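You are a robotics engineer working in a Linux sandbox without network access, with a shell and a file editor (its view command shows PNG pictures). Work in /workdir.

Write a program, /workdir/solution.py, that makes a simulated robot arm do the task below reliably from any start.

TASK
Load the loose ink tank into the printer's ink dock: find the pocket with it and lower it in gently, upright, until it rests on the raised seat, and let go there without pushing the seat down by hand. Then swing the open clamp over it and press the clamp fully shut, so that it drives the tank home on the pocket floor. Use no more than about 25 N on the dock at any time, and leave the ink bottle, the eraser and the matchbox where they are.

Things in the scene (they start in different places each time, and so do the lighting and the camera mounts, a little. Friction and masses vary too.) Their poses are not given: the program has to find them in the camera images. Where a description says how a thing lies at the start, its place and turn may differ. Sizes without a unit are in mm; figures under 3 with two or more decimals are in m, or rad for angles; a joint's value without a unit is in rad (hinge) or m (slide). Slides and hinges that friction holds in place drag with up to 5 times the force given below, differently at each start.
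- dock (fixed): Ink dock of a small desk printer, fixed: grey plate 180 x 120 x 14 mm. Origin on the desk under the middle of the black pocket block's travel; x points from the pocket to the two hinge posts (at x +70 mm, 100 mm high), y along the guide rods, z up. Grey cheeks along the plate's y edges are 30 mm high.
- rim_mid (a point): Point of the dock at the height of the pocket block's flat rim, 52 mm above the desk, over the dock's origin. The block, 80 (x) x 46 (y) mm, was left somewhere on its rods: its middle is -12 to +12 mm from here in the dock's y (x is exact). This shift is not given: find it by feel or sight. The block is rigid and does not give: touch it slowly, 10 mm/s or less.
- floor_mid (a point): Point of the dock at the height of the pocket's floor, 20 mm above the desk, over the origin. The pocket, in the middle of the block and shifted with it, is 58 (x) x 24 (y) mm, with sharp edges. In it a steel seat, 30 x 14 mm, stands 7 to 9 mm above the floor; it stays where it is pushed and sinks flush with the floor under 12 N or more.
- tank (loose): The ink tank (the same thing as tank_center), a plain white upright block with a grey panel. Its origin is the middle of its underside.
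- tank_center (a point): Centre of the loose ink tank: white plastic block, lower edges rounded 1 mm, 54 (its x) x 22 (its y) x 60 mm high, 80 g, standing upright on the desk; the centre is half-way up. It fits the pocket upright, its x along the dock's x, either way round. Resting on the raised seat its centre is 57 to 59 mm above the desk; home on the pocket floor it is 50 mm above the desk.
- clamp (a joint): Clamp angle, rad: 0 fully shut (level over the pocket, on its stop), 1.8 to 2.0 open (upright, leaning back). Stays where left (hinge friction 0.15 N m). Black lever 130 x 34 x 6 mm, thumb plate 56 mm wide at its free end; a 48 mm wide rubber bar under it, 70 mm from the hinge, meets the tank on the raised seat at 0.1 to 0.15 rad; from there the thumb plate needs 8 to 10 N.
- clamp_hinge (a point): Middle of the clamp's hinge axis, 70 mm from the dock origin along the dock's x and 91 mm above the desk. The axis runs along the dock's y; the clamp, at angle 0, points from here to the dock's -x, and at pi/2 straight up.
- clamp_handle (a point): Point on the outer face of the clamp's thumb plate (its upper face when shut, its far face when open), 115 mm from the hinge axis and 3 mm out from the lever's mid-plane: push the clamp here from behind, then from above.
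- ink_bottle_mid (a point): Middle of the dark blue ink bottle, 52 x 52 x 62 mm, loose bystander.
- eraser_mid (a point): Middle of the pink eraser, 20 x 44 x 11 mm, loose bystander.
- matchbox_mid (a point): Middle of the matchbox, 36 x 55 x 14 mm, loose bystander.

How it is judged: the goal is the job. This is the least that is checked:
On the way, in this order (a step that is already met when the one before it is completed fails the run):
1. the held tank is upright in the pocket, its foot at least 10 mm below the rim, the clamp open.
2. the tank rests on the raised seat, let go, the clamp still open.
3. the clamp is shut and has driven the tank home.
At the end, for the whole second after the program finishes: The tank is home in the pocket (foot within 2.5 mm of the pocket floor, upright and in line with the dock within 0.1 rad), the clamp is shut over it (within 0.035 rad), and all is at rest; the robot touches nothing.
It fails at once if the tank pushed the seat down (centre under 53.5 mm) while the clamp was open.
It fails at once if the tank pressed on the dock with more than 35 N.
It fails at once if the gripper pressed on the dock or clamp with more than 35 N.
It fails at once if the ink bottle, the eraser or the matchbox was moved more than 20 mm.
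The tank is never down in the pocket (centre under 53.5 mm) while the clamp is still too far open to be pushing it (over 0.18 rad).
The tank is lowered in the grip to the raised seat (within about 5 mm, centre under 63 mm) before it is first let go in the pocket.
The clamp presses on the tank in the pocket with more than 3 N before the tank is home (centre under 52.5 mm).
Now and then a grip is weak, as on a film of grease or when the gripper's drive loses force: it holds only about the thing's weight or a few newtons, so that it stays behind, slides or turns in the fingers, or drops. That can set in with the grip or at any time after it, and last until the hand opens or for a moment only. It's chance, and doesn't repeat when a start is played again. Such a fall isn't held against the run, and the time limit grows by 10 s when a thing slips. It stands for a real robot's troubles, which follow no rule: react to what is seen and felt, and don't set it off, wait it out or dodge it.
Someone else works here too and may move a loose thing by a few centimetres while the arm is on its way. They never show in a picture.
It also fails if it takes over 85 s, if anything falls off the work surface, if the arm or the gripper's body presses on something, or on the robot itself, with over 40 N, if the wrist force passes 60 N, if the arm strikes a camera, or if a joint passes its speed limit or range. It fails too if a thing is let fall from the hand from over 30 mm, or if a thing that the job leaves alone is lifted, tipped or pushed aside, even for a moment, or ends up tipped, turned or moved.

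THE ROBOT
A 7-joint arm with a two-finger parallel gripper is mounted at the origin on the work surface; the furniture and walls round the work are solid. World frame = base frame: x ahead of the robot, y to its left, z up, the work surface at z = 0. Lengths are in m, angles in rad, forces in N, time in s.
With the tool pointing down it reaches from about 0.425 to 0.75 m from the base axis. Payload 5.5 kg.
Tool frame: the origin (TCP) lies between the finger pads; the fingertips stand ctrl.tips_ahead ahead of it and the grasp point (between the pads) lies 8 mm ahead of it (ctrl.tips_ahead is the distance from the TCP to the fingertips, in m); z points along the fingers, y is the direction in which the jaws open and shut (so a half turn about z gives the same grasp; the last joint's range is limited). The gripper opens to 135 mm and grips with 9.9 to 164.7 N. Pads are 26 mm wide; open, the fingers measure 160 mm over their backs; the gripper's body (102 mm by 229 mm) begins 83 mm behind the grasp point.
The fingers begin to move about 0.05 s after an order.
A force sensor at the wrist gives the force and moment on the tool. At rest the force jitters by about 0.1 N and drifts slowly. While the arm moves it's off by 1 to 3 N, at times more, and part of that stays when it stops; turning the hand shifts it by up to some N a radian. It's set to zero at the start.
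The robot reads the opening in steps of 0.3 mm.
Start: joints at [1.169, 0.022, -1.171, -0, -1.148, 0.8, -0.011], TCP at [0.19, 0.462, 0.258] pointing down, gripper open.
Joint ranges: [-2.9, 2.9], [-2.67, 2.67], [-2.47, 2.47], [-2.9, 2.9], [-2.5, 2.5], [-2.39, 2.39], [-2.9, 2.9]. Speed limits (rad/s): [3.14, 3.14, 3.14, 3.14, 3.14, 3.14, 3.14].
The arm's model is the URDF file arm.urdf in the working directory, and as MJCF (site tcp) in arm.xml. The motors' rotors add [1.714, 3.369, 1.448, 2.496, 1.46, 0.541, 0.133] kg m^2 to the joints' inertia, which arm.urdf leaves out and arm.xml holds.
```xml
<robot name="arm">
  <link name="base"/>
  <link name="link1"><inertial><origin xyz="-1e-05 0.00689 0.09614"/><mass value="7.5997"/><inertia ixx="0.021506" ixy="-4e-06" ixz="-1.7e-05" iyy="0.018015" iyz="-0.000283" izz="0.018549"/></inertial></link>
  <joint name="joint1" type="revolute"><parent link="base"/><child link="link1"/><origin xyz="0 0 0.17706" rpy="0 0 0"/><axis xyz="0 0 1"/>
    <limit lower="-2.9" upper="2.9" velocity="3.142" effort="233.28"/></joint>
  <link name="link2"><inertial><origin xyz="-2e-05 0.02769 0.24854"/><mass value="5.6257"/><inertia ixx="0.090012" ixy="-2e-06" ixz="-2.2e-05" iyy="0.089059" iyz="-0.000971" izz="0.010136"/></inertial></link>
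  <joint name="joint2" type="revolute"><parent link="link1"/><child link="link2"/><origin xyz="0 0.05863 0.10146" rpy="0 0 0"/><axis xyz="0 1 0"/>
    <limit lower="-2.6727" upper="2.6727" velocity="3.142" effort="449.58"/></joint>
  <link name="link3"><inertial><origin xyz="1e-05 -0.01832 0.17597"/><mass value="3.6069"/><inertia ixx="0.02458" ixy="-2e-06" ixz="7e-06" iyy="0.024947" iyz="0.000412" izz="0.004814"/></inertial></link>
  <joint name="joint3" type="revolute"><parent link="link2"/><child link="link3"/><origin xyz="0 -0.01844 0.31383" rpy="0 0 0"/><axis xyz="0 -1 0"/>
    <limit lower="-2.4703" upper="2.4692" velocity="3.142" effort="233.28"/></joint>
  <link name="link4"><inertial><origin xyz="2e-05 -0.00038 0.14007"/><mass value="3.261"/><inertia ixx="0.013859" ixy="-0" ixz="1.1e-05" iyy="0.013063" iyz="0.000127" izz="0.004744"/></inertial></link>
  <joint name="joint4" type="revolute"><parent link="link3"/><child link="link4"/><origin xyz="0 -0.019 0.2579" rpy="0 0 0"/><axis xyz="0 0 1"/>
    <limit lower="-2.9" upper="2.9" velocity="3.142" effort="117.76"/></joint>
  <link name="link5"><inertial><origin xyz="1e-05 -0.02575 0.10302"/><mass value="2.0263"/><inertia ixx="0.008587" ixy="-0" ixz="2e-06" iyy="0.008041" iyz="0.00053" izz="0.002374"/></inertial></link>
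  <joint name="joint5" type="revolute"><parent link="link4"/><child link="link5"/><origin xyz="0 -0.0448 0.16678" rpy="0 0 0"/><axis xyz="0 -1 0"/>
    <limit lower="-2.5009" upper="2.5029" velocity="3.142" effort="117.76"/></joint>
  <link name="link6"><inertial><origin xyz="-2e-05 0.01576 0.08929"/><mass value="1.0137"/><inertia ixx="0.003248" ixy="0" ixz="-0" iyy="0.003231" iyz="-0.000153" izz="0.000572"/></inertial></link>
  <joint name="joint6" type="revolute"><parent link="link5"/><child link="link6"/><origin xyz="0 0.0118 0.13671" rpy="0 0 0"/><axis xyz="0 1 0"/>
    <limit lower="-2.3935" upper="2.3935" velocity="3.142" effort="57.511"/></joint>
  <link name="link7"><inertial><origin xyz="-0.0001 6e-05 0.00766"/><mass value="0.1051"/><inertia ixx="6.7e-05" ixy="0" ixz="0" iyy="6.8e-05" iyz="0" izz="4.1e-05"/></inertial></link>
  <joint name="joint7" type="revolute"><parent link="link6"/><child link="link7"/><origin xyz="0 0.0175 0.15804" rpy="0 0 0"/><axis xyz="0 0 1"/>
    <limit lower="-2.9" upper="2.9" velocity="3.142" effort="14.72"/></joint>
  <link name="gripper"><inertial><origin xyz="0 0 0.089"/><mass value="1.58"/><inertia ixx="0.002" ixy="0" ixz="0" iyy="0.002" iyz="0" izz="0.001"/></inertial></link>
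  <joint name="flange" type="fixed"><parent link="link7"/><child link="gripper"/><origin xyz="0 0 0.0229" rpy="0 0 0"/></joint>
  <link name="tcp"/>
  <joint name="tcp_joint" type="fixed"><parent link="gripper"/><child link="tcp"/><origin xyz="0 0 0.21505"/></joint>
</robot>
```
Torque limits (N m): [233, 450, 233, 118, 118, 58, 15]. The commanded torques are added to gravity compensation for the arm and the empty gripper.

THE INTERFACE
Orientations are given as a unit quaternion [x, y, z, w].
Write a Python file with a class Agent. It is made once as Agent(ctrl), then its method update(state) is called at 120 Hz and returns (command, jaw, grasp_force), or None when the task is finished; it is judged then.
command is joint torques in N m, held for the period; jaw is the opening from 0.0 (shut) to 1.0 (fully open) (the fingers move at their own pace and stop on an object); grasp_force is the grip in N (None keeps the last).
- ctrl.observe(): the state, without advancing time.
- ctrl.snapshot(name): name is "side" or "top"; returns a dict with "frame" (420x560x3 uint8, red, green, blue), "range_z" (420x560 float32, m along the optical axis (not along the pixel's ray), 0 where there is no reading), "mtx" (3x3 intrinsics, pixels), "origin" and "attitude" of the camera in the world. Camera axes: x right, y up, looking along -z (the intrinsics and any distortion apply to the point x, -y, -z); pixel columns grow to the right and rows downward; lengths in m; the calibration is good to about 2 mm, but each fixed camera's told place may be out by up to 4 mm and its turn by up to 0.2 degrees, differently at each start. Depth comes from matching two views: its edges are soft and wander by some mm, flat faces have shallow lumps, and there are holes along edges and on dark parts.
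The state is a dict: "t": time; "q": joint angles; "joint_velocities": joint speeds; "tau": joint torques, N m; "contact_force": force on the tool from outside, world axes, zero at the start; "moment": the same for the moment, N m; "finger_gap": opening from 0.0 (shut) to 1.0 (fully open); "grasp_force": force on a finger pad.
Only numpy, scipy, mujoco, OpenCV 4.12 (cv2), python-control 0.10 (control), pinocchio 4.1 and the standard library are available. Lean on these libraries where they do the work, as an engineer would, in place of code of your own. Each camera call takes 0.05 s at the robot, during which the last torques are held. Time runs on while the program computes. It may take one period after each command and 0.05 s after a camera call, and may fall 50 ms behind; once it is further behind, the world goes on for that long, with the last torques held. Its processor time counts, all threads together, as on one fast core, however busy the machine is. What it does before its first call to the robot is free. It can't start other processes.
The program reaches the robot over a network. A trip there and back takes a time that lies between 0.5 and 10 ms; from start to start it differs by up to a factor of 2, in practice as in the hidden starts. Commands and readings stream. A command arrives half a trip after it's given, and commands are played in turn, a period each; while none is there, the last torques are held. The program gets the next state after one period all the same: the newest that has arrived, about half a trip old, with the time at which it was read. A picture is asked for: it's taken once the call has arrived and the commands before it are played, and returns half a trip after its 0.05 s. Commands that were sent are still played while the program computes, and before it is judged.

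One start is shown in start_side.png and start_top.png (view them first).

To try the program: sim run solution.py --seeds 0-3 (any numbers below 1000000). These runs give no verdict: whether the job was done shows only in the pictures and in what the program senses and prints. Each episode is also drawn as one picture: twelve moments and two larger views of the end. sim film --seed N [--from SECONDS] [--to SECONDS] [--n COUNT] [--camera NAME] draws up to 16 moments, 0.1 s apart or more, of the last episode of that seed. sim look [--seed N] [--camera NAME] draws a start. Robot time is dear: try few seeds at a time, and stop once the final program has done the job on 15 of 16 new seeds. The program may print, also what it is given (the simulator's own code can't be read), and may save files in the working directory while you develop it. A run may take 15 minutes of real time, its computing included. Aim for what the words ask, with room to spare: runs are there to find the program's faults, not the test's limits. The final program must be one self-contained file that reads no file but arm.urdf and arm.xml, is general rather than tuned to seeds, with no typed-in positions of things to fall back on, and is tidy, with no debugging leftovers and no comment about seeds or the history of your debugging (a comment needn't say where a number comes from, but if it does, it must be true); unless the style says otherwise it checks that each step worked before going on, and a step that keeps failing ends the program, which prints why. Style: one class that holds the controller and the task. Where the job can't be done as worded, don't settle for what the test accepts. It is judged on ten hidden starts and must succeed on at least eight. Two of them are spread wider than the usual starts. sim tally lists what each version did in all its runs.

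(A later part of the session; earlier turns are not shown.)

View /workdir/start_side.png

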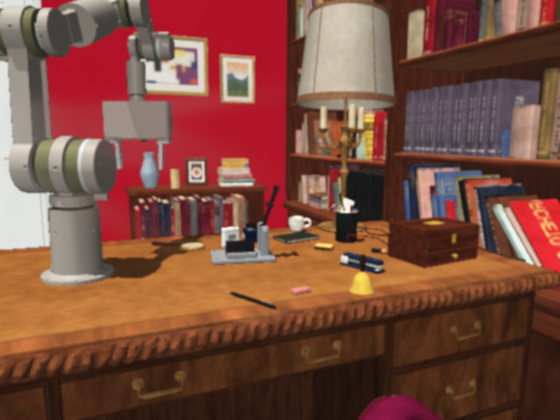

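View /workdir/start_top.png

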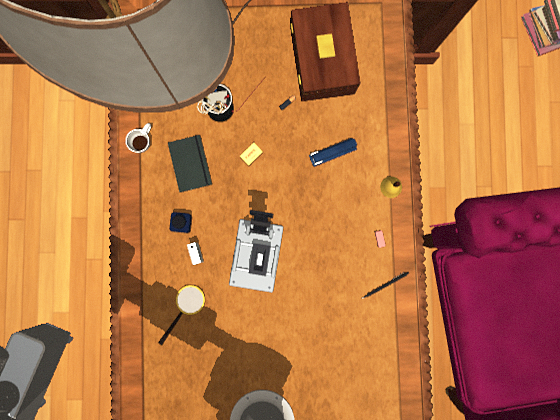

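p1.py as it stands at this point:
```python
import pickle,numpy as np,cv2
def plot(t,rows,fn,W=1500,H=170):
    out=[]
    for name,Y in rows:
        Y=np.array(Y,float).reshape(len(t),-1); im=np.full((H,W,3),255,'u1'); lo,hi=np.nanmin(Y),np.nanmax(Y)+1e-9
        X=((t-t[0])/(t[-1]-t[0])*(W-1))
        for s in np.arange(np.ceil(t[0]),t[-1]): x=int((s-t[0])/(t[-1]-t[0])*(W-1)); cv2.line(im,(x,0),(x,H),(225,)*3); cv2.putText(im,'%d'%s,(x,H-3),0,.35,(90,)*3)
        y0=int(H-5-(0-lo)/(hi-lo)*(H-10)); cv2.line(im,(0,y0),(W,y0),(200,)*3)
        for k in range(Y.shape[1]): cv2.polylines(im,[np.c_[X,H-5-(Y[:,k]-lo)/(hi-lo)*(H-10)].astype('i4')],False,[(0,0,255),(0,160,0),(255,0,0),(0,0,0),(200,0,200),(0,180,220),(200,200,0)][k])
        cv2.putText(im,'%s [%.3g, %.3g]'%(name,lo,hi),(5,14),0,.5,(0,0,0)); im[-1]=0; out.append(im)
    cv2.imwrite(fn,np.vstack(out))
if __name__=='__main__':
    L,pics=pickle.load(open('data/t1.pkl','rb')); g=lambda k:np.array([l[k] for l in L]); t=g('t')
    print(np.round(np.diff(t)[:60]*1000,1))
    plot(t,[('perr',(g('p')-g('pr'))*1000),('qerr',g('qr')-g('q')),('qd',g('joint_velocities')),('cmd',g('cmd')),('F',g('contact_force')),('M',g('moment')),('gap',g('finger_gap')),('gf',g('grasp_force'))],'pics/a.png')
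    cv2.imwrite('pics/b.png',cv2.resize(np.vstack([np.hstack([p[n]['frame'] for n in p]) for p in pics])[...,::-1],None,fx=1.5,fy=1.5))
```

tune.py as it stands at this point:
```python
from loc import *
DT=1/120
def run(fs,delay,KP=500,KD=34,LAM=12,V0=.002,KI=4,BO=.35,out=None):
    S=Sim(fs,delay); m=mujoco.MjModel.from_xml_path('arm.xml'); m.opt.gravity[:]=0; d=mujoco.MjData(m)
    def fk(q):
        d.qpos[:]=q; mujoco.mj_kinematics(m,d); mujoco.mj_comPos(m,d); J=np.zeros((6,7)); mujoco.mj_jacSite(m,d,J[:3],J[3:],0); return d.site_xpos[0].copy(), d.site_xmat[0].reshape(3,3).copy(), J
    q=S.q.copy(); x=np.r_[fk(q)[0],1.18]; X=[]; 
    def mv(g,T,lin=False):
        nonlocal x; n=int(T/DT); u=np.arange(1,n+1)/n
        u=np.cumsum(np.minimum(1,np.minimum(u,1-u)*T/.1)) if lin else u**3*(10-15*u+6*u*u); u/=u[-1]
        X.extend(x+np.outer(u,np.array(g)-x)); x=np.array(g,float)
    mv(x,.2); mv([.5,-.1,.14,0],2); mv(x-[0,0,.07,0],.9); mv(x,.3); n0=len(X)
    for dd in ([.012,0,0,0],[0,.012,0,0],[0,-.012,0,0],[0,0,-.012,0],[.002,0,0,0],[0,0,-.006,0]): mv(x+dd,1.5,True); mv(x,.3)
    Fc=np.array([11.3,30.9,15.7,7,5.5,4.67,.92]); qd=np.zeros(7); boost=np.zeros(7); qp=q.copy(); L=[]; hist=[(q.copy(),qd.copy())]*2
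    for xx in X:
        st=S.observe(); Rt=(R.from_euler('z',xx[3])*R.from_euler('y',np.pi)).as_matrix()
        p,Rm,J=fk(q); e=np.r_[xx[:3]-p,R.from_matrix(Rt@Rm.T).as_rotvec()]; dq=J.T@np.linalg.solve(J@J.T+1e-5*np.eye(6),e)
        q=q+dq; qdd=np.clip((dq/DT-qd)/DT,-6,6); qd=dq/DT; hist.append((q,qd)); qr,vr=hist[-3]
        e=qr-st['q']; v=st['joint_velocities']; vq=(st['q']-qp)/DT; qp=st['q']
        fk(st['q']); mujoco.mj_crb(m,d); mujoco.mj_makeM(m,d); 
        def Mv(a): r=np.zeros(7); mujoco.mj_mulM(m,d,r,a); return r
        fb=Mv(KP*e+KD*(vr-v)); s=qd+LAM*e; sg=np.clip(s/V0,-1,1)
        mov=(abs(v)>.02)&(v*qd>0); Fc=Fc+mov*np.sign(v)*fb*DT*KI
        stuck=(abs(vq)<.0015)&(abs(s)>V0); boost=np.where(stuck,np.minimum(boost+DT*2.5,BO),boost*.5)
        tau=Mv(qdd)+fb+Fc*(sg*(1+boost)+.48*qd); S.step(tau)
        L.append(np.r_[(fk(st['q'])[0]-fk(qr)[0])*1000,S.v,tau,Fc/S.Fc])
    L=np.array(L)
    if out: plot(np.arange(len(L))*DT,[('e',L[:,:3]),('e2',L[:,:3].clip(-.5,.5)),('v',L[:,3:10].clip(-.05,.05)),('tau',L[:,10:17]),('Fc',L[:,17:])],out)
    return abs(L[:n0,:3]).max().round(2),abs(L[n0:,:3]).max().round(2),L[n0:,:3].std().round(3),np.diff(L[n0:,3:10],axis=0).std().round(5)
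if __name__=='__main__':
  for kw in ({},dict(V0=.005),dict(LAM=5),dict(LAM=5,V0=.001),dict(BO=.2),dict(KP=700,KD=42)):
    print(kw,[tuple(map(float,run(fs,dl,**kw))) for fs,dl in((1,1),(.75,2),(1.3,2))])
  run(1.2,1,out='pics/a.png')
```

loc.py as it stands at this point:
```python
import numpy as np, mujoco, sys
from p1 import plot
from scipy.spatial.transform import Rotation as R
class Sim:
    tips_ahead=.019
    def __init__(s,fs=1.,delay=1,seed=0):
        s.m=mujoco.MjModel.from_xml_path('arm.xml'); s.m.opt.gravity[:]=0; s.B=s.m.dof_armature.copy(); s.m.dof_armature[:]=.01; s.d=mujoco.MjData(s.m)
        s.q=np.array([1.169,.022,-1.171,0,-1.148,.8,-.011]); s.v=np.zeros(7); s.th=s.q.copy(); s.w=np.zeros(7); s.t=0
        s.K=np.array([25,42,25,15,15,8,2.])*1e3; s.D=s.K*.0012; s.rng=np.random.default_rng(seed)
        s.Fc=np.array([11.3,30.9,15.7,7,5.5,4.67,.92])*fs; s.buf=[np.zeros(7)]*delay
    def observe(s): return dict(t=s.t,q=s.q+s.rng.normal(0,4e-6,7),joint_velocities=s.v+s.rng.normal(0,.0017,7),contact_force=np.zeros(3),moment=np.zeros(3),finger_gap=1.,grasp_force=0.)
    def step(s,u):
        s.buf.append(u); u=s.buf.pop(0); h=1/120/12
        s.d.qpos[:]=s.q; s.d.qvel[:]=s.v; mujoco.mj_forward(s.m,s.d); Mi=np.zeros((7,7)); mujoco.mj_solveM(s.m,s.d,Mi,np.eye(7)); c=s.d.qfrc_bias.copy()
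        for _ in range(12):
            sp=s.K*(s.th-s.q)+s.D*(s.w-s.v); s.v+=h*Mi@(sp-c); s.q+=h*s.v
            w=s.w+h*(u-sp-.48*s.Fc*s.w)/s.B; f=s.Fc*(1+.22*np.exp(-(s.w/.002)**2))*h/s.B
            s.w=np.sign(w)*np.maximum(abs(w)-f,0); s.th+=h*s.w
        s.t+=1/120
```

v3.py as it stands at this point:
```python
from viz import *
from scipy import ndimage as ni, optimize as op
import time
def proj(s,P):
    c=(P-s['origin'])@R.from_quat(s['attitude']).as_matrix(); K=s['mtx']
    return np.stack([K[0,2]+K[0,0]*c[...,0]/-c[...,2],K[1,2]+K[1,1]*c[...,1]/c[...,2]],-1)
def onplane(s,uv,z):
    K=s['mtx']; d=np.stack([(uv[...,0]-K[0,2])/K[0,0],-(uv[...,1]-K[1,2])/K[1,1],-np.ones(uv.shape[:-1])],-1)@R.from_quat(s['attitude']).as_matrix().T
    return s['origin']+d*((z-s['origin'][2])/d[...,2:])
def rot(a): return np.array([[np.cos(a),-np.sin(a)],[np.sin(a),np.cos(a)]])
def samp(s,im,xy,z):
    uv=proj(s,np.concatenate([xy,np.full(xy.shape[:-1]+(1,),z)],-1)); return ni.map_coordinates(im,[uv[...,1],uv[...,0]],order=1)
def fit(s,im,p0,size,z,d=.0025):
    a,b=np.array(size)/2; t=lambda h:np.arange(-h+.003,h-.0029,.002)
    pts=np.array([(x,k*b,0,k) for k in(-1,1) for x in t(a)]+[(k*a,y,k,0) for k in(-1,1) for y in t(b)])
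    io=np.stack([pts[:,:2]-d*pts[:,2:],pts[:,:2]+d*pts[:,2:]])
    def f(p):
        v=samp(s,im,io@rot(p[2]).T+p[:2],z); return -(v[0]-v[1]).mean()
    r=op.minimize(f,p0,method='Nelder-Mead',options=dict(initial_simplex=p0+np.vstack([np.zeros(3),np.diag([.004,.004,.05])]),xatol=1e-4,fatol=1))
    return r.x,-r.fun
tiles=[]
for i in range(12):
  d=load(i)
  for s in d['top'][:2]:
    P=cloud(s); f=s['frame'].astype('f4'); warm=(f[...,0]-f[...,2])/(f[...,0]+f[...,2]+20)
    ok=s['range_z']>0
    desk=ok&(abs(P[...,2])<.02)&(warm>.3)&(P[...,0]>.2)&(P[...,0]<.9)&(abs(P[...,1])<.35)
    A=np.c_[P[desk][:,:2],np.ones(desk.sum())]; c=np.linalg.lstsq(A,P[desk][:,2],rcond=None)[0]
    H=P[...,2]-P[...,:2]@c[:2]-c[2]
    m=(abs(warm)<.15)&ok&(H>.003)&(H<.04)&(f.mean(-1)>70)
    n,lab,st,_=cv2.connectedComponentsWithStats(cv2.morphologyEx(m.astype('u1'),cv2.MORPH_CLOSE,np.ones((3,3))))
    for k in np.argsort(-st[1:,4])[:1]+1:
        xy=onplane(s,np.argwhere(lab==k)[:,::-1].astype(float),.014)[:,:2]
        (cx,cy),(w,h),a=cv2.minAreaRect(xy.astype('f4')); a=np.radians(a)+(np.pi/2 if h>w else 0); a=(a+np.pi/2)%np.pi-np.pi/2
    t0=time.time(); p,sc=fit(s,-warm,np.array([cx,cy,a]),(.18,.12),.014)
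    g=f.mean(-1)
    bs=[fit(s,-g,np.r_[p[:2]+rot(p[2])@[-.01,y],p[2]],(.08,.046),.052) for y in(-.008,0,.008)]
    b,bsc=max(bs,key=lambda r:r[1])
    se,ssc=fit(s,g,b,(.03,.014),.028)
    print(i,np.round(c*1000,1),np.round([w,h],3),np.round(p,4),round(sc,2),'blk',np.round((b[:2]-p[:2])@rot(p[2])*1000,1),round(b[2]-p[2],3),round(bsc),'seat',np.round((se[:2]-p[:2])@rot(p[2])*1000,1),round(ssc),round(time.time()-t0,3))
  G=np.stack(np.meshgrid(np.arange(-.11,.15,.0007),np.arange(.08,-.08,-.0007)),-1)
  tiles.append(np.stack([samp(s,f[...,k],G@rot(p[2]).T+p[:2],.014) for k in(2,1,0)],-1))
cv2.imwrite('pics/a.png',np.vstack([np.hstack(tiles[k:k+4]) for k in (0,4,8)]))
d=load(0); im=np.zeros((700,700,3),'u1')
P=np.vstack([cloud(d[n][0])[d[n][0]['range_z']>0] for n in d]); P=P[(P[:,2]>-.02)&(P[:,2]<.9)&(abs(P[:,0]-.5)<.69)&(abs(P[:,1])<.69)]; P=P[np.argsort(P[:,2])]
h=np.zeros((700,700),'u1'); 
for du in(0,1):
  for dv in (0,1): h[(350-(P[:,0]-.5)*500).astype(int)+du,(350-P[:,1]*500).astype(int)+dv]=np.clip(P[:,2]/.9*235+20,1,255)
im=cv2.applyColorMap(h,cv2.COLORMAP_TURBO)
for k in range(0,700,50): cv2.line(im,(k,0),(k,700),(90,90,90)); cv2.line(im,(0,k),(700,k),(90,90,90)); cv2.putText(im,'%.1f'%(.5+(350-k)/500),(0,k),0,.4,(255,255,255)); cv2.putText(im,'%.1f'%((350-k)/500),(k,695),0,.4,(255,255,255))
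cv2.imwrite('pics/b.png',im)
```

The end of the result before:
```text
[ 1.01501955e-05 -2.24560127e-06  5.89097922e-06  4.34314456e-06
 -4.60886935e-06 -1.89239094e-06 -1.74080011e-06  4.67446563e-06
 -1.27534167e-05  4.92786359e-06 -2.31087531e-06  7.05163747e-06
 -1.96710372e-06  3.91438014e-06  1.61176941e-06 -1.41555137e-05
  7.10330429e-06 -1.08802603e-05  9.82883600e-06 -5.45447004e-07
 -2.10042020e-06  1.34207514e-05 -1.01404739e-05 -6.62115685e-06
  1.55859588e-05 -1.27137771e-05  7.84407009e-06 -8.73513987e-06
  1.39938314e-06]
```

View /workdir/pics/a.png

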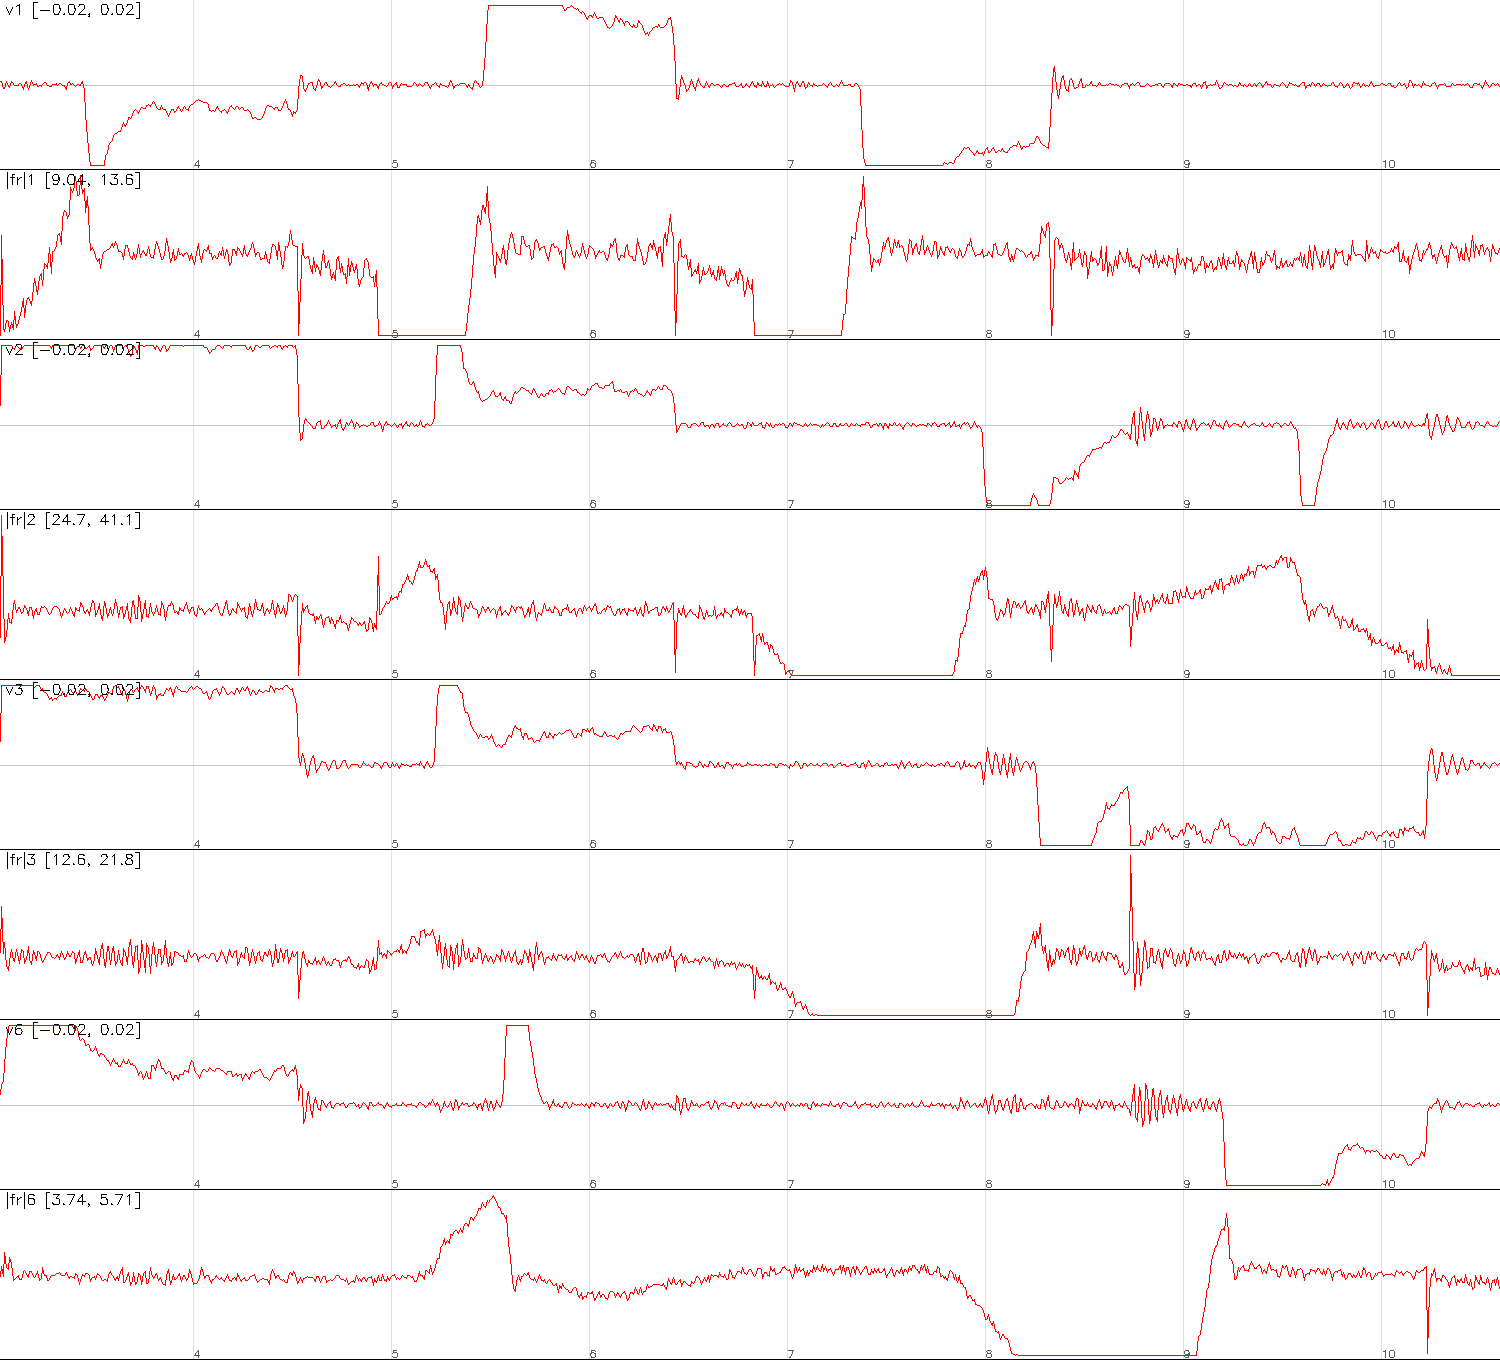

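```bash
cd /workdir; sed -i 's/(1+.22\*np.exp(-(s.w\/.002)\*\*2))/(1+.18*(s.w==0))/; s/\[25,42,25,15,15,8,2.\]/[60,110,60,30,30,15,3.]/; s/s.D=s.K\*.0012/s.D=s.K*.0006/; s/h=1\/120\/12/h=1\/120\/20/; s/range(12)/range(20)/' loc.py
python - <<'E'
s=open('tune.py').read()
s=s.replace("mov=(abs(v)>.02)&(v*qd>0)","mov=(abs(qd)>.04)&(v*np.sign(qd)>.02)")
s=s.replace("stuck=(abs(vq)<.0015)&(abs(s)>V0); boost=np.where(stuck,np.minimum(boost+DT*2.5,BO),boost*.5)","stuck=(abs(vq)<.002)&(abs(s)>V0); cnt=np.where(stuck,cnt+1,0); boost=BO*(cnt%N==1)")
s=s.replace("qp=q.copy();","qp=q.copy(); cnt=np.zeros(7,int);").replace("BO=.35","BO=.25,N=6")
s=s.replace("dict(BO=.2),","dict(BO=.0),dict(BO=.2),dict(N=4),dict(KI=8),")
open('tune.py','w').write(s)
E
python tune.py
```

View /workdir/pics/a.png

```text
{} [(0.6, 0.29, 0.064, 0.00538), (1.31, 0.33, 0.07, 0.0048), (1.38, 0.53, 0.126, 0.00823)]
{'V0': 0.005} [(0.6, 0.31, 0.08, 0.0051), (1.36, 0.38, 0.087, 0.00463), (1.39, 0.65, 0.109, 0.00713)]
{'LAM': 5} [(0.6, 0.35, 0.096, 0.00479), (0.82, 0.37, 0.101, 0.00446), (1.38, 0.57, 0.147, 0.00734)]
{'LAM': 5, 'V0': 0.001} [(0.6, 0.38, 0.116, 0.00524), (0.74, 0.34, 0.104, 0.00471), (1.41, 0.65, 0.168, 0.00812)]
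{'BO': 0.0} [(0.82, 0.72, 0.178, 0.00126), (1.16, 0.57, 0.132, 0.0014), (1.74, 1.25, 0.291, 0.00186)]
{'BO': 0.2} [(0.62, 0.22, 0.056, 0.00437), (1.1, 0.31, 0.062, 0.00405), (1.32, 0.4, 0.09, 0.00684)]
{'N': 4} [(0.57, 0.29, 0.063, 0.00546), (1.31, 0.33, 0.07, 0.0048), (1.38, 0.53, 0.125, 0.00838)]
{'KI': 8} [(0.5, 0.31, 0.066, 0.00547), (1.05, 0.29, 0.076, 0.00503), (1.38, 0.54, 0.126, 0.00893)]
{'KP': 700, 'KD': 42} [(0.48, 0.26, 0.061, 0.00556), (1.36, 0.36, 0.073, 0.00515), (1.01, 0.47, 0.118, 0.00872)]
```

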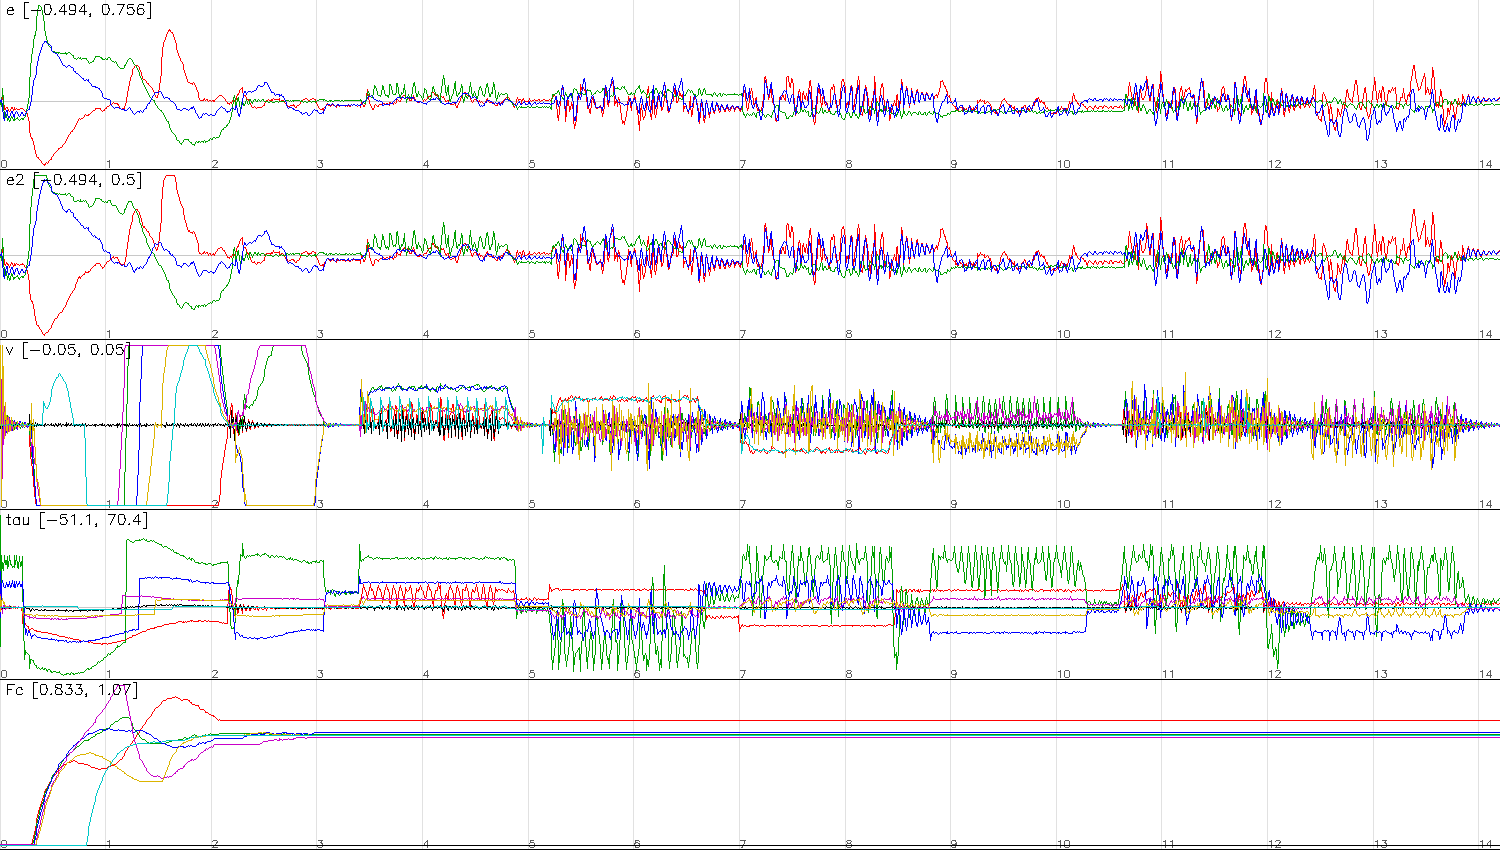

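```bash
cd /workdir; cat > solution.py <<'E'
"""Load the ink tank into the printer's dock and shut the clamp over it.

The top camera finds the dock and the tank. The bare fingers then touch the pocket block, which
measures the camera's error. The tank is picked up, lowered by feel onto the seat and let go, and
the shut fingers swing the clamp over and press it home. The task is a generator that advances one
control period per `yield`. Hand positions are those of the point between the fingertips.
"""
from collections import deque

import cv2
import mujoco
import numpy as np
from scipy import ndimage, optimize
from scipy.spatial.transform import Rotation

DT = 1 / 120
UP = np.array([0.0, 0.0, 1.0])

# Arm and hand.
KP, KD = 500.0, 32.0
FRICTION = np.array([11.3, 30.9, 15.7, 7.0, 5.5, 4.7, 0.92])  # N m, refined while moving
VISCOUS = 0.48        # share of the dry friction added per rad/s
BREAKAWAY = 0.2       # share of the dry friction added in a pulse to free a stuck joint
JAW_SPAN, PAD_WIDTH, FINGER_THICKNESS = 0.135, 0.026, 0.0125
BODY_SIZE, FINGER_LENGTH = (0.102, 0.229), 0.094
GRIP_FORCE = 20.0

# Dock and tank.
PLATE_SIZE, PLATE_TOP, PLATE_AHEAD = (0.180, 0.120), 0.014, 0.008
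BLOCK_SIZE, RIM = (0.080, 0.046), 0.052
SEAT_SIZE, SEAT_TOP = (0.030, 0.014), 0.028
HINGE_X, HINGE_Z = 0.070, 0.091
LEVER_LENGTH, LEVER_FACE, PUSH_RADIUS, MOST_OPEN = 0.130, 0.003, 0.118, 2.0
TANK_SIZE, TANK_HEIGHT = (0.054, 0.022), 0.060

GRIP_HEIGHT = 0.032   # fingertips above the tank's foot
TRAVEL_HEIGHT = 0.135  # fingertip height at which the hand's body clears the open clamp
CAMERA_ERROR = 0.012


def turn(yaw):
    """Rotation matrix about the vertical."""
    c, s = np.cos(yaw), np.sin(yaw)
    return np.array([[c, -s, 0.0], [s, c, 0.0], [0.0, 0.0, 1.0]])


def nearest_half_turn(yaw, near):
    """The direction of the same line as `yaw` that lies closest to `near`."""
    return near + (yaw - near + np.pi / 2) % np.pi - np.pi / 2


def at_height(point, z):
    return np.array([point[0], point[1], z])


def bearing(point):
    return np.arctan2(point[1], point[0])


class Agent:
    def __init__(self, ctrl):
        self.ctrl = ctrl
        self.model = mujoco.MjModel.from_xml_path("arm.xml")
        self.model.opt.gravity[:] = 0
        self.model.opt.disableflags |= mujoco.mjtDisableBit.mjDSBL_CONSTRAINT
        self.model.site_pos[0, 2] += ctrl.tips_ahead
        self.model.site_sameframe[0] = 0
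        self.data = mujoco.MjData(self.model)

        self.state = ctrl.observe()
        self.q_ref, self.v_ref = self.state["q"].copy(), np.zeros(7)
        self.posture = self.q_ref.copy()
        self.sent = deque([(self.q_ref, self.v_ref)] * 3, maxlen=3)
        self.friction_sum, self.friction_weight = 10 * FRICTION, np.full(7, 10.0)
        self.stuck_ticks = np.zeros(7, int)
        self.wrenches = deque([np.zeros(6)], maxlen=24)
        self.wrench_zero = np.zeros(6)
        self.tips, rotation, _ = self.kinematics(self.q_ref)
        self.last_q = self.q_ref
        self.target, self.yaw, self.tilt = self.tips.copy(), bearing(-rotation[:, 0]), 0.0
        self.opening, self.coasting = JAW_SPAN, False

        self.camera_shift = np.zeros(3)
        self.dock = self.dock_yaw = self.pocket = None
        self.steps = self.task()

    # ------------------------------------------------------------------ control

    def update(self, state):
        self.last_q, self.state = self.state["q"], state
        self.tips = self.kinematics(state["q"])[0]
        self.wrenches.append(np.r_[state["contact_force"], state["moment"]])
        try:
            next(self.steps)
        except StopIteration:
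            return None
        except RuntimeError as error:
            self.say(f"giving up: {error}")
            return None
        return self.torques(), self.opening / JAW_SPAN, GRIP_FORCE

    def say(self, text):
        print(f"{self.state['t']:5.1f} s  {text}")

    def kinematics(self, q):
        """Position, rotation and Jacobian of the fingertips."""
        self.data.qpos[:] = q
        mujoco.mj_kinematics(self.model, self.data)
        mujoco.mj_comPos(self.model, self.data)
        jacobian = np.zeros((6, 7))
        mujoco.mj_jacSite(self.model, self.data, jacobian[:3], jacobian[3:], 0)
        return self.data.site_xpos[0].copy(), self.data.site_xmat[0].reshape(3, 3).copy(), jacobian

    def dynamics(self, velocity, acceleration):
        self.data.qpos[:] = self.state["q"]
        self.data.qvel[:], self.data.qacc[:] = velocity, acceleration
        mujoco.mj_inverse(self.model, self.data)
        return self.data.qfrc_inverse.copy()

    def advance_reference(self):
        """One inverse-kinematics step towards the target; returns the joints' acceleration."""
        position, rotation, jacobian = self.kinematics(self.q_ref)
        wanted = Rotation.from_euler("ZY", [self.yaw, np.pi - self.tilt]).as_matrix()
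        error = np.r_[self.target - position, Rotation.from_matrix(wanted @ rotation.T).as_rotvec()]
        inverse = jacobian.T @ np.linalg.inv(jacobian @ jacobian.T + 1e-5 * np.eye(6))
        step = np.clip(inverse @ error, -2.2 * DT, 2.2 * DT)
        acceleration = np.clip((step / DT - self.v_ref) / DT, -8, 8)
        self.q_ref, self.v_ref = self.q_ref + step, step / DT
        self.sent.append((self.q_ref, self.v_ref))
        return acceleration

    def torques(self):
        """Computed-torque control with compensation of the joints' heavy dry friction."""
        acceleration = self.advance_reference()
        if self.coasting:
            return np.zeros(7)
        q, v = self.state["q"], self.state["joint_velocities"]
        q_due, v_due = self.sent[0]  # the reference that the delayed readings answer to
        error = q_due - q
        feedback = self.dynamics(0, KP * error + KD * (v_due - v))

        driven = np.abs(self.v_ref) > 0.001
        way = np.where(driven, np.sign(self.v_ref), np.clip(error / 2.5e-4, -1, 1))
        lag = way * (error + 0.05 * self.v_ref)
        stuck = (np.abs(q - self.last_q) < 0.002 * DT) & (lag > 2.5e-4)
        self.stuck_ticks = np.where(stuck, self.stuck_ticks + 1, 0)
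        pulse = BREAKAWAY * (self.stuck_ticks % 6 == 1)
        drag = way * (1 + pulse) + VISCOUS * self.v_ref
        torque = feedback + drag * self.friction_sum / self.friction_weight

        sliding = (np.abs(self.v_ref) > 0.04) & (way * v > 0.02)
        self.friction_sum += sliding * way * torque
        self.friction_weight += sliding * (1 + VISCOUS * np.abs(v))
        return torque + self.dynamics(self.v_ref, acceleration)

    # ------------------------------------------------------------------ motion and touch

    def wrench(self, samples=4):
        return np.mean(list(self.wrenches)[-samples:], axis=0) - self.wrench_zero

    def force(self, samples=4):
        return self.wrench(samples)[:3]

    def gap(self):
        return self.state["finger_gap"] * JAW_SPAN

    def wait(self, seconds):
        for _ in range(round(seconds / DT)):
            yield

    def tare(self):
        yield from self.wait(0.3)
        self.wrench_zero = np.mean(self.wrenches, axis=0)

    def set_jaws(self, opening):
        """Order an opening and wait until the fingers have come to rest."""
        self.opening = opening
        yield from self.wait(0.1)
        for _ in range(20):
            before = self.gap()
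            yield from self.wait(0.08)
            if abs(self.gap() - before) < 0.0005:
                return

    def glide(self, path, seconds, limit=np.inf):
        """Follow path(0..1) -> (position, yaw, tilt); False if a force over `limit` stopped it."""
        ticks = max(round(seconds / DT), 1)
        for u in np.arange(1, ticks + 1) / ticks:
            self.target, self.yaw, self.tilt = path(u ** 3 * (10 - 15 * u + 6 * u * u))
            yield
            if np.linalg.norm(self.force()) > limit:
                self.target = self.tips.copy()
                return False
        return True

    def try_move(self, goal, yaw=None, tilt=None, speed=0.3, limit=14.0):
        """Move on an arc round the base; False if the hand met something."""
        start = np.array([np.hypot(*self.target[:2]), bearing(self.target), self.target[2],
                          self.yaw, self.tilt])
        change = np.array([np.hypot(*goal[:2]), bearing(goal), goal[2],
                           self.yaw if yaw is None else yaw,
                           self.tilt if tilt is None else tilt]) - start
        distance = np.linalg.norm(goal - self.target)
        angle = max(abs(change[3] - change[1]), 2 * abs(change[4]))
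        seconds = max(distance / speed, 2.2 * distance ** 0.5, angle / 0.9, 0.9 * angle ** 0.5, 0.2)

        def path(u):
            radius, azimuth, z, *angles = start + u * change
            return turn(azimuth) @ [radius, 0, z], *angles

        return (yield from self.glide(path, seconds, limit))

    def move(self, goal, **options):
        if not (yield from self.try_move(goal, **options)):
            raise RuntimeError(f"the hand met an obstacle at {self.tips.round(3)}")

    def rise(self, z):
        """Go straight up, away from whatever the hand may be touching."""
        if self.target[2] < z:
            yield from self.move(at_height(self.target, z), limit=25.0)

    def feel(self, direction, distance, speed=0.007, threshold=2.0):
        """Creep along `direction`; returns where the hand met resistance, or None."""
        start, travelled, elapsed = self.target.copy(), 0.0, 0.0
        while travelled < distance:
            elapsed += DT
            travelled += speed * min(elapsed / 0.1, 1) * DT
            self.target = start + travelled * direction
            yield
            if -self.force() @ direction > threshold or np.linalg.norm(self.force()) > 10:
                self.target = start + ((self.tips - start) @ direction - 1e-4) * direction
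                return self.tips.copy()
        return None

    # ------------------------------------------------------------------ vision

    def look(self):
        """Take a top picture and derive each pixel's tint and height above the desk.

        The arm is left to its friction meanwhile, since torques are held while this computes.
        """
        yield from self.wait(0.1)
        self.coasting = True
        yield
        view = self.ctrl.snapshot("top")
        self.coasting = False
        view["origin"] = view["origin"] + self.camera_shift
        view["rotation"] = Rotation.from_quat(view["attitude"]).as_matrix()
        red, _, blue = cv2.split(view["frame"].astype(np.float32))
        view["blue"], view["warmth"] = blue, (red - blue) / (red + blue + 20)
        depth = view["range_z"]
        points = view["origin"] + self.rays(view, np.indices(depth.shape).transpose(1, 2, 0)) * depth[..., None]
        desk = points[::4, ::4][((view["warmth"] > 0.3) & (np.abs(points[..., 2]) < 0.02))[::4, ::4]]
        plane = np.linalg.lstsq(np.c_[desk[:, :2], np.ones(len(desk))], desk[:, 2], rcond=None)[0]
        height = np.where(depth > 0, points[..., 2] - points[..., :2] @ plane[:2] - plane[2], 0)
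        view["points"], view["height"] = points, cv2.medianBlur(height.astype(np.float32), 3)
        return view

    @staticmethod
    def rays(view, pixels):
        """World directions, of unit depth, through (row, column) pixels."""
        (fx, _, cx), (_, fy, cy), _ = view["mtx"]
        right, up = (pixels[..., 1] - cx) / fx, (cy - pixels[..., 0]) / fy
        return np.stack([right, up, -np.ones_like(up)], -1) @ view["rotation"].T

    @staticmethod
    def sample(view, image, points):
        """Values of `image` where the world points appear."""
        (fx, _, cx), (_, fy, cy), _ = view["mtx"]
        x, y, z = ((points - view["origin"]) @ view["rotation"]).T
        return ndimage.map_coordinates(image, [cy + fy * y / z, cx - fx * x / z], order=1)

    def patches(self, view, mask, least_pixels):
        """Yield (centre, yaw of the long side, length, width) of each level patch in the mask."""
        mask = cv2.morphologyEx(mask.astype(np.uint8), cv2.MORPH_CLOSE, np.ones((3, 3)))
        _, labels, stats, _ = cv2.connectedComponentsWithStats(mask)
        for label in np.flatnonzero(stats[1:, cv2.CC_STAT_AREA] >= least_pixels) + 1:
            inside = labels == label
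            z = np.median(view["height"][inside])
            rays = self.rays(view, np.argwhere(inside))
            points = view["origin"] + rays * (z - view["origin"][2]) / rays[:, 2:]
            centre, sides, degrees = cv2.minAreaRect(points[:, :2].astype(np.float32))
            yaw = np.radians(degrees + 90 * (sides[1] > sides[0]))
            yield at_height(centre, z), yaw, max(sides), min(sides)

    def fit_rectangle(self, view, image, centre, yaw, size):
        """Slide and turn a level rectangle to where `image` drops most across its edges."""
        a, b = np.array(size) / 2
        edges = [(x, side * b, 0, 0, side, 0) for side in (-1, 1) for x in np.linspace(0.003 - a, a - 0.003, int(a * 800))]
        edges += [(side * a, y, 0, side, 0, 0) for side in (-1, 1) for y in np.linspace(0.003 - b, b - 0.003, int(b * 800))]
        outline, normals = np.hsplit(np.array(edges), 2)
        probes = np.r_[outline - 0.0025 * normals, outline + 0.0025 * normals]

        def cost(pose):
            values = self.sample(view, image, probes @ turn(pose[2]).T + at_height(pose, centre[2]))
            return values[len(outline):].mean() - values[:len(outline)].mean()

        guess = np.r_[centre[:2], yaw]
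        simplex = guess + np.r_[np.zeros((1, 3)), np.diag([0.003, 0.003, 0.05])]
        best = optimize.minimize(cost, guess, method="Nelder-Mead",
                                 options={"initial_simplex": simplex, "xatol": 2e-4, "fatol": 1})
        return at_height(best.x, centre[2]), best.x[2], -best.fun

    def find_dock(self, view):
        """Locate the grey plate, the end with the clamp, and the bright seat in the pocket."""
        height = view["height"]
        grey = (np.abs(view["warmth"]) < 0.17) & (view["blue"] > 50) & (height > 0.003) & (height < 0.04)
        fits = [self.fit_rectangle(view, -view["warmth"], at_height(centre, PLATE_TOP), yaw, PLATE_SIZE)
                for centre, yaw, length, width in self.patches(view, grey, 600)
                if abs(length - PLATE_SIZE[0]) < 0.05 and abs(width - PLATE_SIZE[1]) < 0.04]
        if not fits:
            return False
        plate, yaw, _ = max(fits, key=lambda fit: fit[2])
        tall = (view["points"][height > 0.08] - plate) @ turn(yaw)
        tall = tall[(np.abs(tall[:, 0]) < 0.13) & (np.abs(tall[:, 1]) < 0.05)]
        if len(tall) < 10:
            return False
        yaw = bearing(turn(yaw)[:, 0] * np.sign(np.median(tall[:, 0])))
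        ahead, left, _ = turn(yaw).T
        origin = at_height(plate - PLATE_AHEAD * ahead, 0)
        seats = [self.fit_rectangle(view, view["blue"], origin + [0, 0, SEAT_TOP] + shift * left, yaw, SEAT_SIZE)
                 for shift in (-0.008, 0, 0.008)]
        shift = (max(seats, key=lambda fit: fit[2])[0] - origin) @ left
        self.dock, self.dock_yaw, self.pocket = origin, yaw, origin + shift * left
        return abs(shift) < 0.016

    def find_tank(self, view):
        """The upright tank's (foot, yaw), or None."""
        white = (np.abs(view["warmth"]) < 0.17) & (view["blue"] > 90)
        white &= (view["height"] > 0.042) & (view["height"] < 0.13)
        fits = []
        for centre, yaw, length, width in self.patches(view, white, 80):
            if abs(length - TANK_SIZE[0]) < 0.012 and abs(width - TANK_SIZE[1]) < 0.011:
                top = TANK_HEIGHT if centre[2] < 0.073 else centre[2]
                fits.append(self.fit_rectangle(view, view["blue"], at_height(centre, top), yaw, TANK_SIZE))
        if not fits:
            return None
        top, yaw, _ = max(fits, key=lambda fit: fit[2])
        return top - TANK_HEIGHT * UP, yaw

    # ------------------------------------------------------------------ task

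    def touch_block(self, direction, reach, distance):
        """Feel for the block's face; returns how far it lies beyond where it was seen."""
        yield from self.tare()
        contact = yield from self.feel(direction, distance)
        if contact is None:
            raise RuntimeError("the pocket block is not where it was seen")
        return (contact - self.pocket) @ direction - reach

    def calibrate(self):
        """Touch the pocket block's side and end, and correct the camera by what is felt."""
        ahead, left, _ = turn(self.dock_yaw).T
        above, beside = (RIM + 0.012) * UP, (RIM - 0.008) * UP
        self.opening = BLOCK_SIZE[1] + 2 * CAMERA_ERROR
        yield from self.move(self.pocket + TRAVEL_HEIGHT * UP, yaw=self.dock_yaw, speed=0.35)
        yield from self.move(self.pocket + above)
        yield from self.move(self.pocket + beside, speed=0.03)
        play = (self.gap() - BLOCK_SIZE[1]) / 2
        sideways = yield from self.touch_block(left, play, 2 * CAMERA_ERROR)
        yield from self.move(self.pocket + beside + sideways * left)
        #DEV

        reach = -(BLOCK_SIZE[0] + PAD_WIDTH) / 2
        start = self.pocket + sideways * left + (reach - CAMERA_ERROR) * ahead
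        yield from self.move(start + beside)
        yield from self.set_jaws(0.01)
        lengthways = yield from self.touch_block(ahead, reach, 2 * CAMERA_ERROR)
        yield from self.move(start + beside + lengthways * ahead)

        self.camera_shift = sideways * left + lengthways * ahead
        self.dock, self.pocket = self.dock + self.camera_shift, self.pocket + self.camera_shift
        self.say(f"block felt {lengthways * 1e3:.1f}, {sideways * 1e3:.1f} mm from where it was seen")

    def stand_aside(self, point, yaw):
        """Bring the hand close to `point`, on the side where it leaves the camera's view free."""
        radius = np.hypot(*point[:2])
        yield from self.rise(TRAVEL_HEIGHT)
        aside = turn(bearing(point) + 0.19 / radius) @ [np.clip(radius, 0.45, 0.58), 0, TRAVEL_HEIGHT]
        yield from self.move(aside, yaw=yaw)

    def pick(self, foot, yaw):
        """Grip the tank by its broad faces and lift it; False if it did not come along."""
        self.opening = 0.055
        yield from self.move(at_height(foot, TRAVEL_HEIGHT), yaw=yaw)
        yield from self.move(foot + (TANK_HEIGHT + 0.012) * UP)
        yield from self.tare()
        #DEV2
        if not (yield from self.try_move(foot + GRIP_HEIGHT * UP, speed=0.04, limit=5.0)):
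            return False
        yield from self.set_jaws(TANK_SIZE[1] + 0.012)
        yield from self.set_jaws(0.0)
        if not self.holding():
            return False
        yield from self.rise(TRAVEL_HEIGHT)
        return self.holding()

    def holding(self):
        return abs(self.gap() - TANK_SIZE[1]) < 0.003

    def insert(self):
        """Lower the held tank into the pocket; True once it stands on the seat."""
        yield from self.move(self.pocket + TRAVEL_HEIGHT * UP, yaw=nearest_half_turn(self.dock_yaw, self.yaw), speed=0.2)
        #DEV3
        yield from self.move(self.pocket + (RIM + 0.005 + GRIP_HEIGHT) * UP, speed=0.04)
        yield from self.tare()
        contact = yield from self.feel(-UP, RIM + 0.005 - SEAT_TOP - 0.003, speed=0.009)
        if contact is None:
            contact = yield from self.feel(-UP, 0.007, speed=0.004)
        yield from self.wait(0.3)
        self.say(f"contact {contact} {self.wrench(20).round(2)}")
        return contact is not None and contact[2] - GRIP_HEIGHT < SEAT_TOP + 0.003

    def clamp_point(self, angle, tilt):
        """Where the shut fingers must be to bear on the back of the clamp at `angle`."""
        along = np.array([-np.cos(angle), 0, np.sin(angle)])
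        out = np.array([np.sin(angle), 0, np.cos(angle)])
        corner = np.array([HINGE_X, 0, HINGE_Z]) + LEVER_FACE * out
        if angle > np.pi / 2 - tilt:  # the fingers' flank bears on the lever's end
            corner += LEVER_LENGTH * along + (LEVER_LENGTH - PUSH_RADIUS) * np.array([np.sin(tilt), 0, -np.cos(tilt)])
        else:
            corner += PUSH_RADIUS * along
        return self.dock + turn(self.dock_yaw) @ (corner + PAD_WIDTH / 2 * np.array([np.cos(tilt), 0, np.sin(tilt)]))

    def shut_clamp(self):
        farthest = np.hypot(*self.clamp_point(MOST_OPEN, 0)[:2])
        tilt = np.clip((farthest - 0.62) / 0.415, 0, 0.4)
        first, last = MOST_OPEN + 0.08, 0.22
        over = HINGE_Z + LEVER_LENGTH + 0.02
        behind = self.clamp_point(first, tilt)
        yield from self.rise(over)
        self.opening = 0.0
        yield from self.move(at_height(behind, over), yaw=self.dock_yaw, tilt=tilt)
        yield from self.move(behind, speed=0.06)
        yield from self.tare()

        def arc(u):
            return self.clamp_point(first + u * (last - first), tilt), self.dock_yaw, tilt

        if not (yield from self.glide(arc, 4.0, limit=20.0)):
            raise RuntimeError("the clamp is blocked")
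        shut = self.clamp_point(0, tilt)[2]
        angle = last
        while angle > -0.04 and np.linalg.norm(self.force()) < 20:
            angle -= (0.008 if angle > 0.03 else 0.004) / PUSH_RADIUS * DT
            self.target = self.clamp_point(angle, tilt)
            yield
        self.say(f"pressed to {(self.tips[2] - shut) * 1e3:.1f} mm {self.force().round(1)}")
        yield from self.rise(self.tips[2] + 0.04)

    def task(self):
        view = yield from self.look()
        if not self.find_dock(view):
            raise RuntimeError("the dock is not in view")
        foot, yaw = self.find_tank(view)
        self.say(f"dock {self.dock.round(3)} {self.dock_yaw:.2f} tank {foot.round(4)} {yaw:.2f}")
        yield from self.calibrate()
        yield from self.stand_aside(foot, nearest_half_turn(yaw, self.dock_yaw))
        foot, yaw = self.find_tank((yield from self.look()))
        self.say(f"tank {(foot - self.camera_shift).round(4)} {yaw:.2f}")
        if not (yield from self.pick(foot, nearest_half_turn(yaw, self.dock_yaw))):
            raise RuntimeError("pick")
        if not (yield from self.insert()):
            raise RuntimeError("insert")
        yield from self.set_jaws(0.04)
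        yield from self.shut_clamp()
        yield from self.wait(0.3)
E
cat > mkdev.py <<'E'
import sys,re
s=open('solution.py').read()
s=s.replace('#DEV2','yield from self.snap("hover")').replace('#DEV3','yield from self.snap("held")')
if 'two' in sys.argv: s=s.replace('#DEV\n','''o=yield from self.touch_block(-left, play, 2 * CAMERA_ERROR); self.say(f"two-sided {sideways*1e3:.2f} {-o*1e3:.2f} gap {self.gap()}")
        yield from self.move(self.pocket + beside + sideways * left)
''')
s+='''
import pickle,time,os
Base=Agent
class Agent(Base):
    def __init__(s,ctrl):
        s.L=[];s.P=[];s.T=[]; s.name='r%d'%(time.time_ns()%10**10); print('log',s.name)
        class C:
            tips_ahead=ctrl.tips_ahead; observe=staticmethod(ctrl.observe)
            def snapshot(_,n):
                v=ctrl.snapshot(n); s.P.append((n,s.state['t'],dict(v),s.tips.copy(),s.yaw,s.camera_shift.copy())); return v
        Base.__init__(s,C()); s.f=open('/workdir/data/%s.pkl'%s.name,'wb')
    def snap(s,tag):
        yield from s.wait(.1); s.coasting=True; yield
        s.ctrl.snapshot('side'); s.coasting=False
    def update(s,st):
        r=Base.update(s,st)
        s.L.append(dict(st,tips=s.tips,target=s.target,zero=s.wrench_zero,cmd=r[0] if r else np.zeros(7),qr=s.sent[0][0],pr=s.kinematics(s.sent[0][0])[0]))
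        if r is None or len(s.L)>=30 or s.P:
            pickle.dump((s.L,s.P),s.f); s.f.flush(); s.L=[]; s.P=[]
        if r is None: print('fric',(s.friction_sum/s.friction_weight/FRICTION).round(2))
        return r
'''
if len(sys.argv)>1 and sys.argv[-1].endswith('.py'): s+=open(sys.argv[-1]).read()
open('dev.py','w').write(s)
E
cat > pl.py <<'E'
import sys; from p1 import *
def load(n):
    L=[];P=[]; f=open('data/%s.pkl'%n,'rb')
    while 1:
        try: a,b=pickle.load(f); L+=a; P+=b
        except Exception: return L,P
if __name__=='__main__':
    L,P=load(sys.argv[1])
    if len(sys.argv)>2: L=[l for l in L if float(sys.argv[2])<l['t']<float(sys.argv[3])]
    g=lambda k:np.array([l[k] for l in L]); t=g('t')
    from scipy.ndimage import uniform_filter1d as uf
    plot(t,[('z',g('tips')[:,2]*1000),('perr',(g('tips')-g('pr'))*1000),('qd',g('joint_velocities')),('cmd',g('cmd')),('F',uf(g('contact_force')-g('zero')[:,:3],4,axis=0)),('M',uf(g('moment')-g('zero')[:,3:],4,axis=0)),('gap',g('finger_gap')*135),('gf',g('grasp_force'))],'pics/a.png')
E
python mkdev.py two; sim run dev.py --seeds 2
```

```text
seed 2: ran (39.24 s)
  peaks (forces smoothed over 0.04 s; joint_speed as a share of its limit): {'wrist_N': 36.11, 'joint_speed': 0.44}; upsets: ['tank was moved 19 mm at 12.3 s']
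  printed:
    log r5633684419
      0.1 s  dock [ 0.501 -0.097  0.   ] -0.25 tank [0.3342 0.2736 0.    ] 0.46
      7.4 s  two-sided -1.79 -1.92 gap 0.07008893163657888
     10.8 s  block felt -3.0, -1.8 mm from where it was seen
     13.4 s  tank [0.3509 0.2646 0.    ] 0.46
     25.5 s  contact [ 0.49748707 -0.09641159  0.06041915] [-0.18 -0.16 -0.27 -0.    0.01  0.  ]
     37.2 s  pressed to -0.6 mm [-3.8  0.3 19.7]
    fric [1.02 1.02 0.95 1.   1.03 0.98 1.02]
seed 2 drawn, picture: /workdir/pics/film_15_2.png
1 run
```

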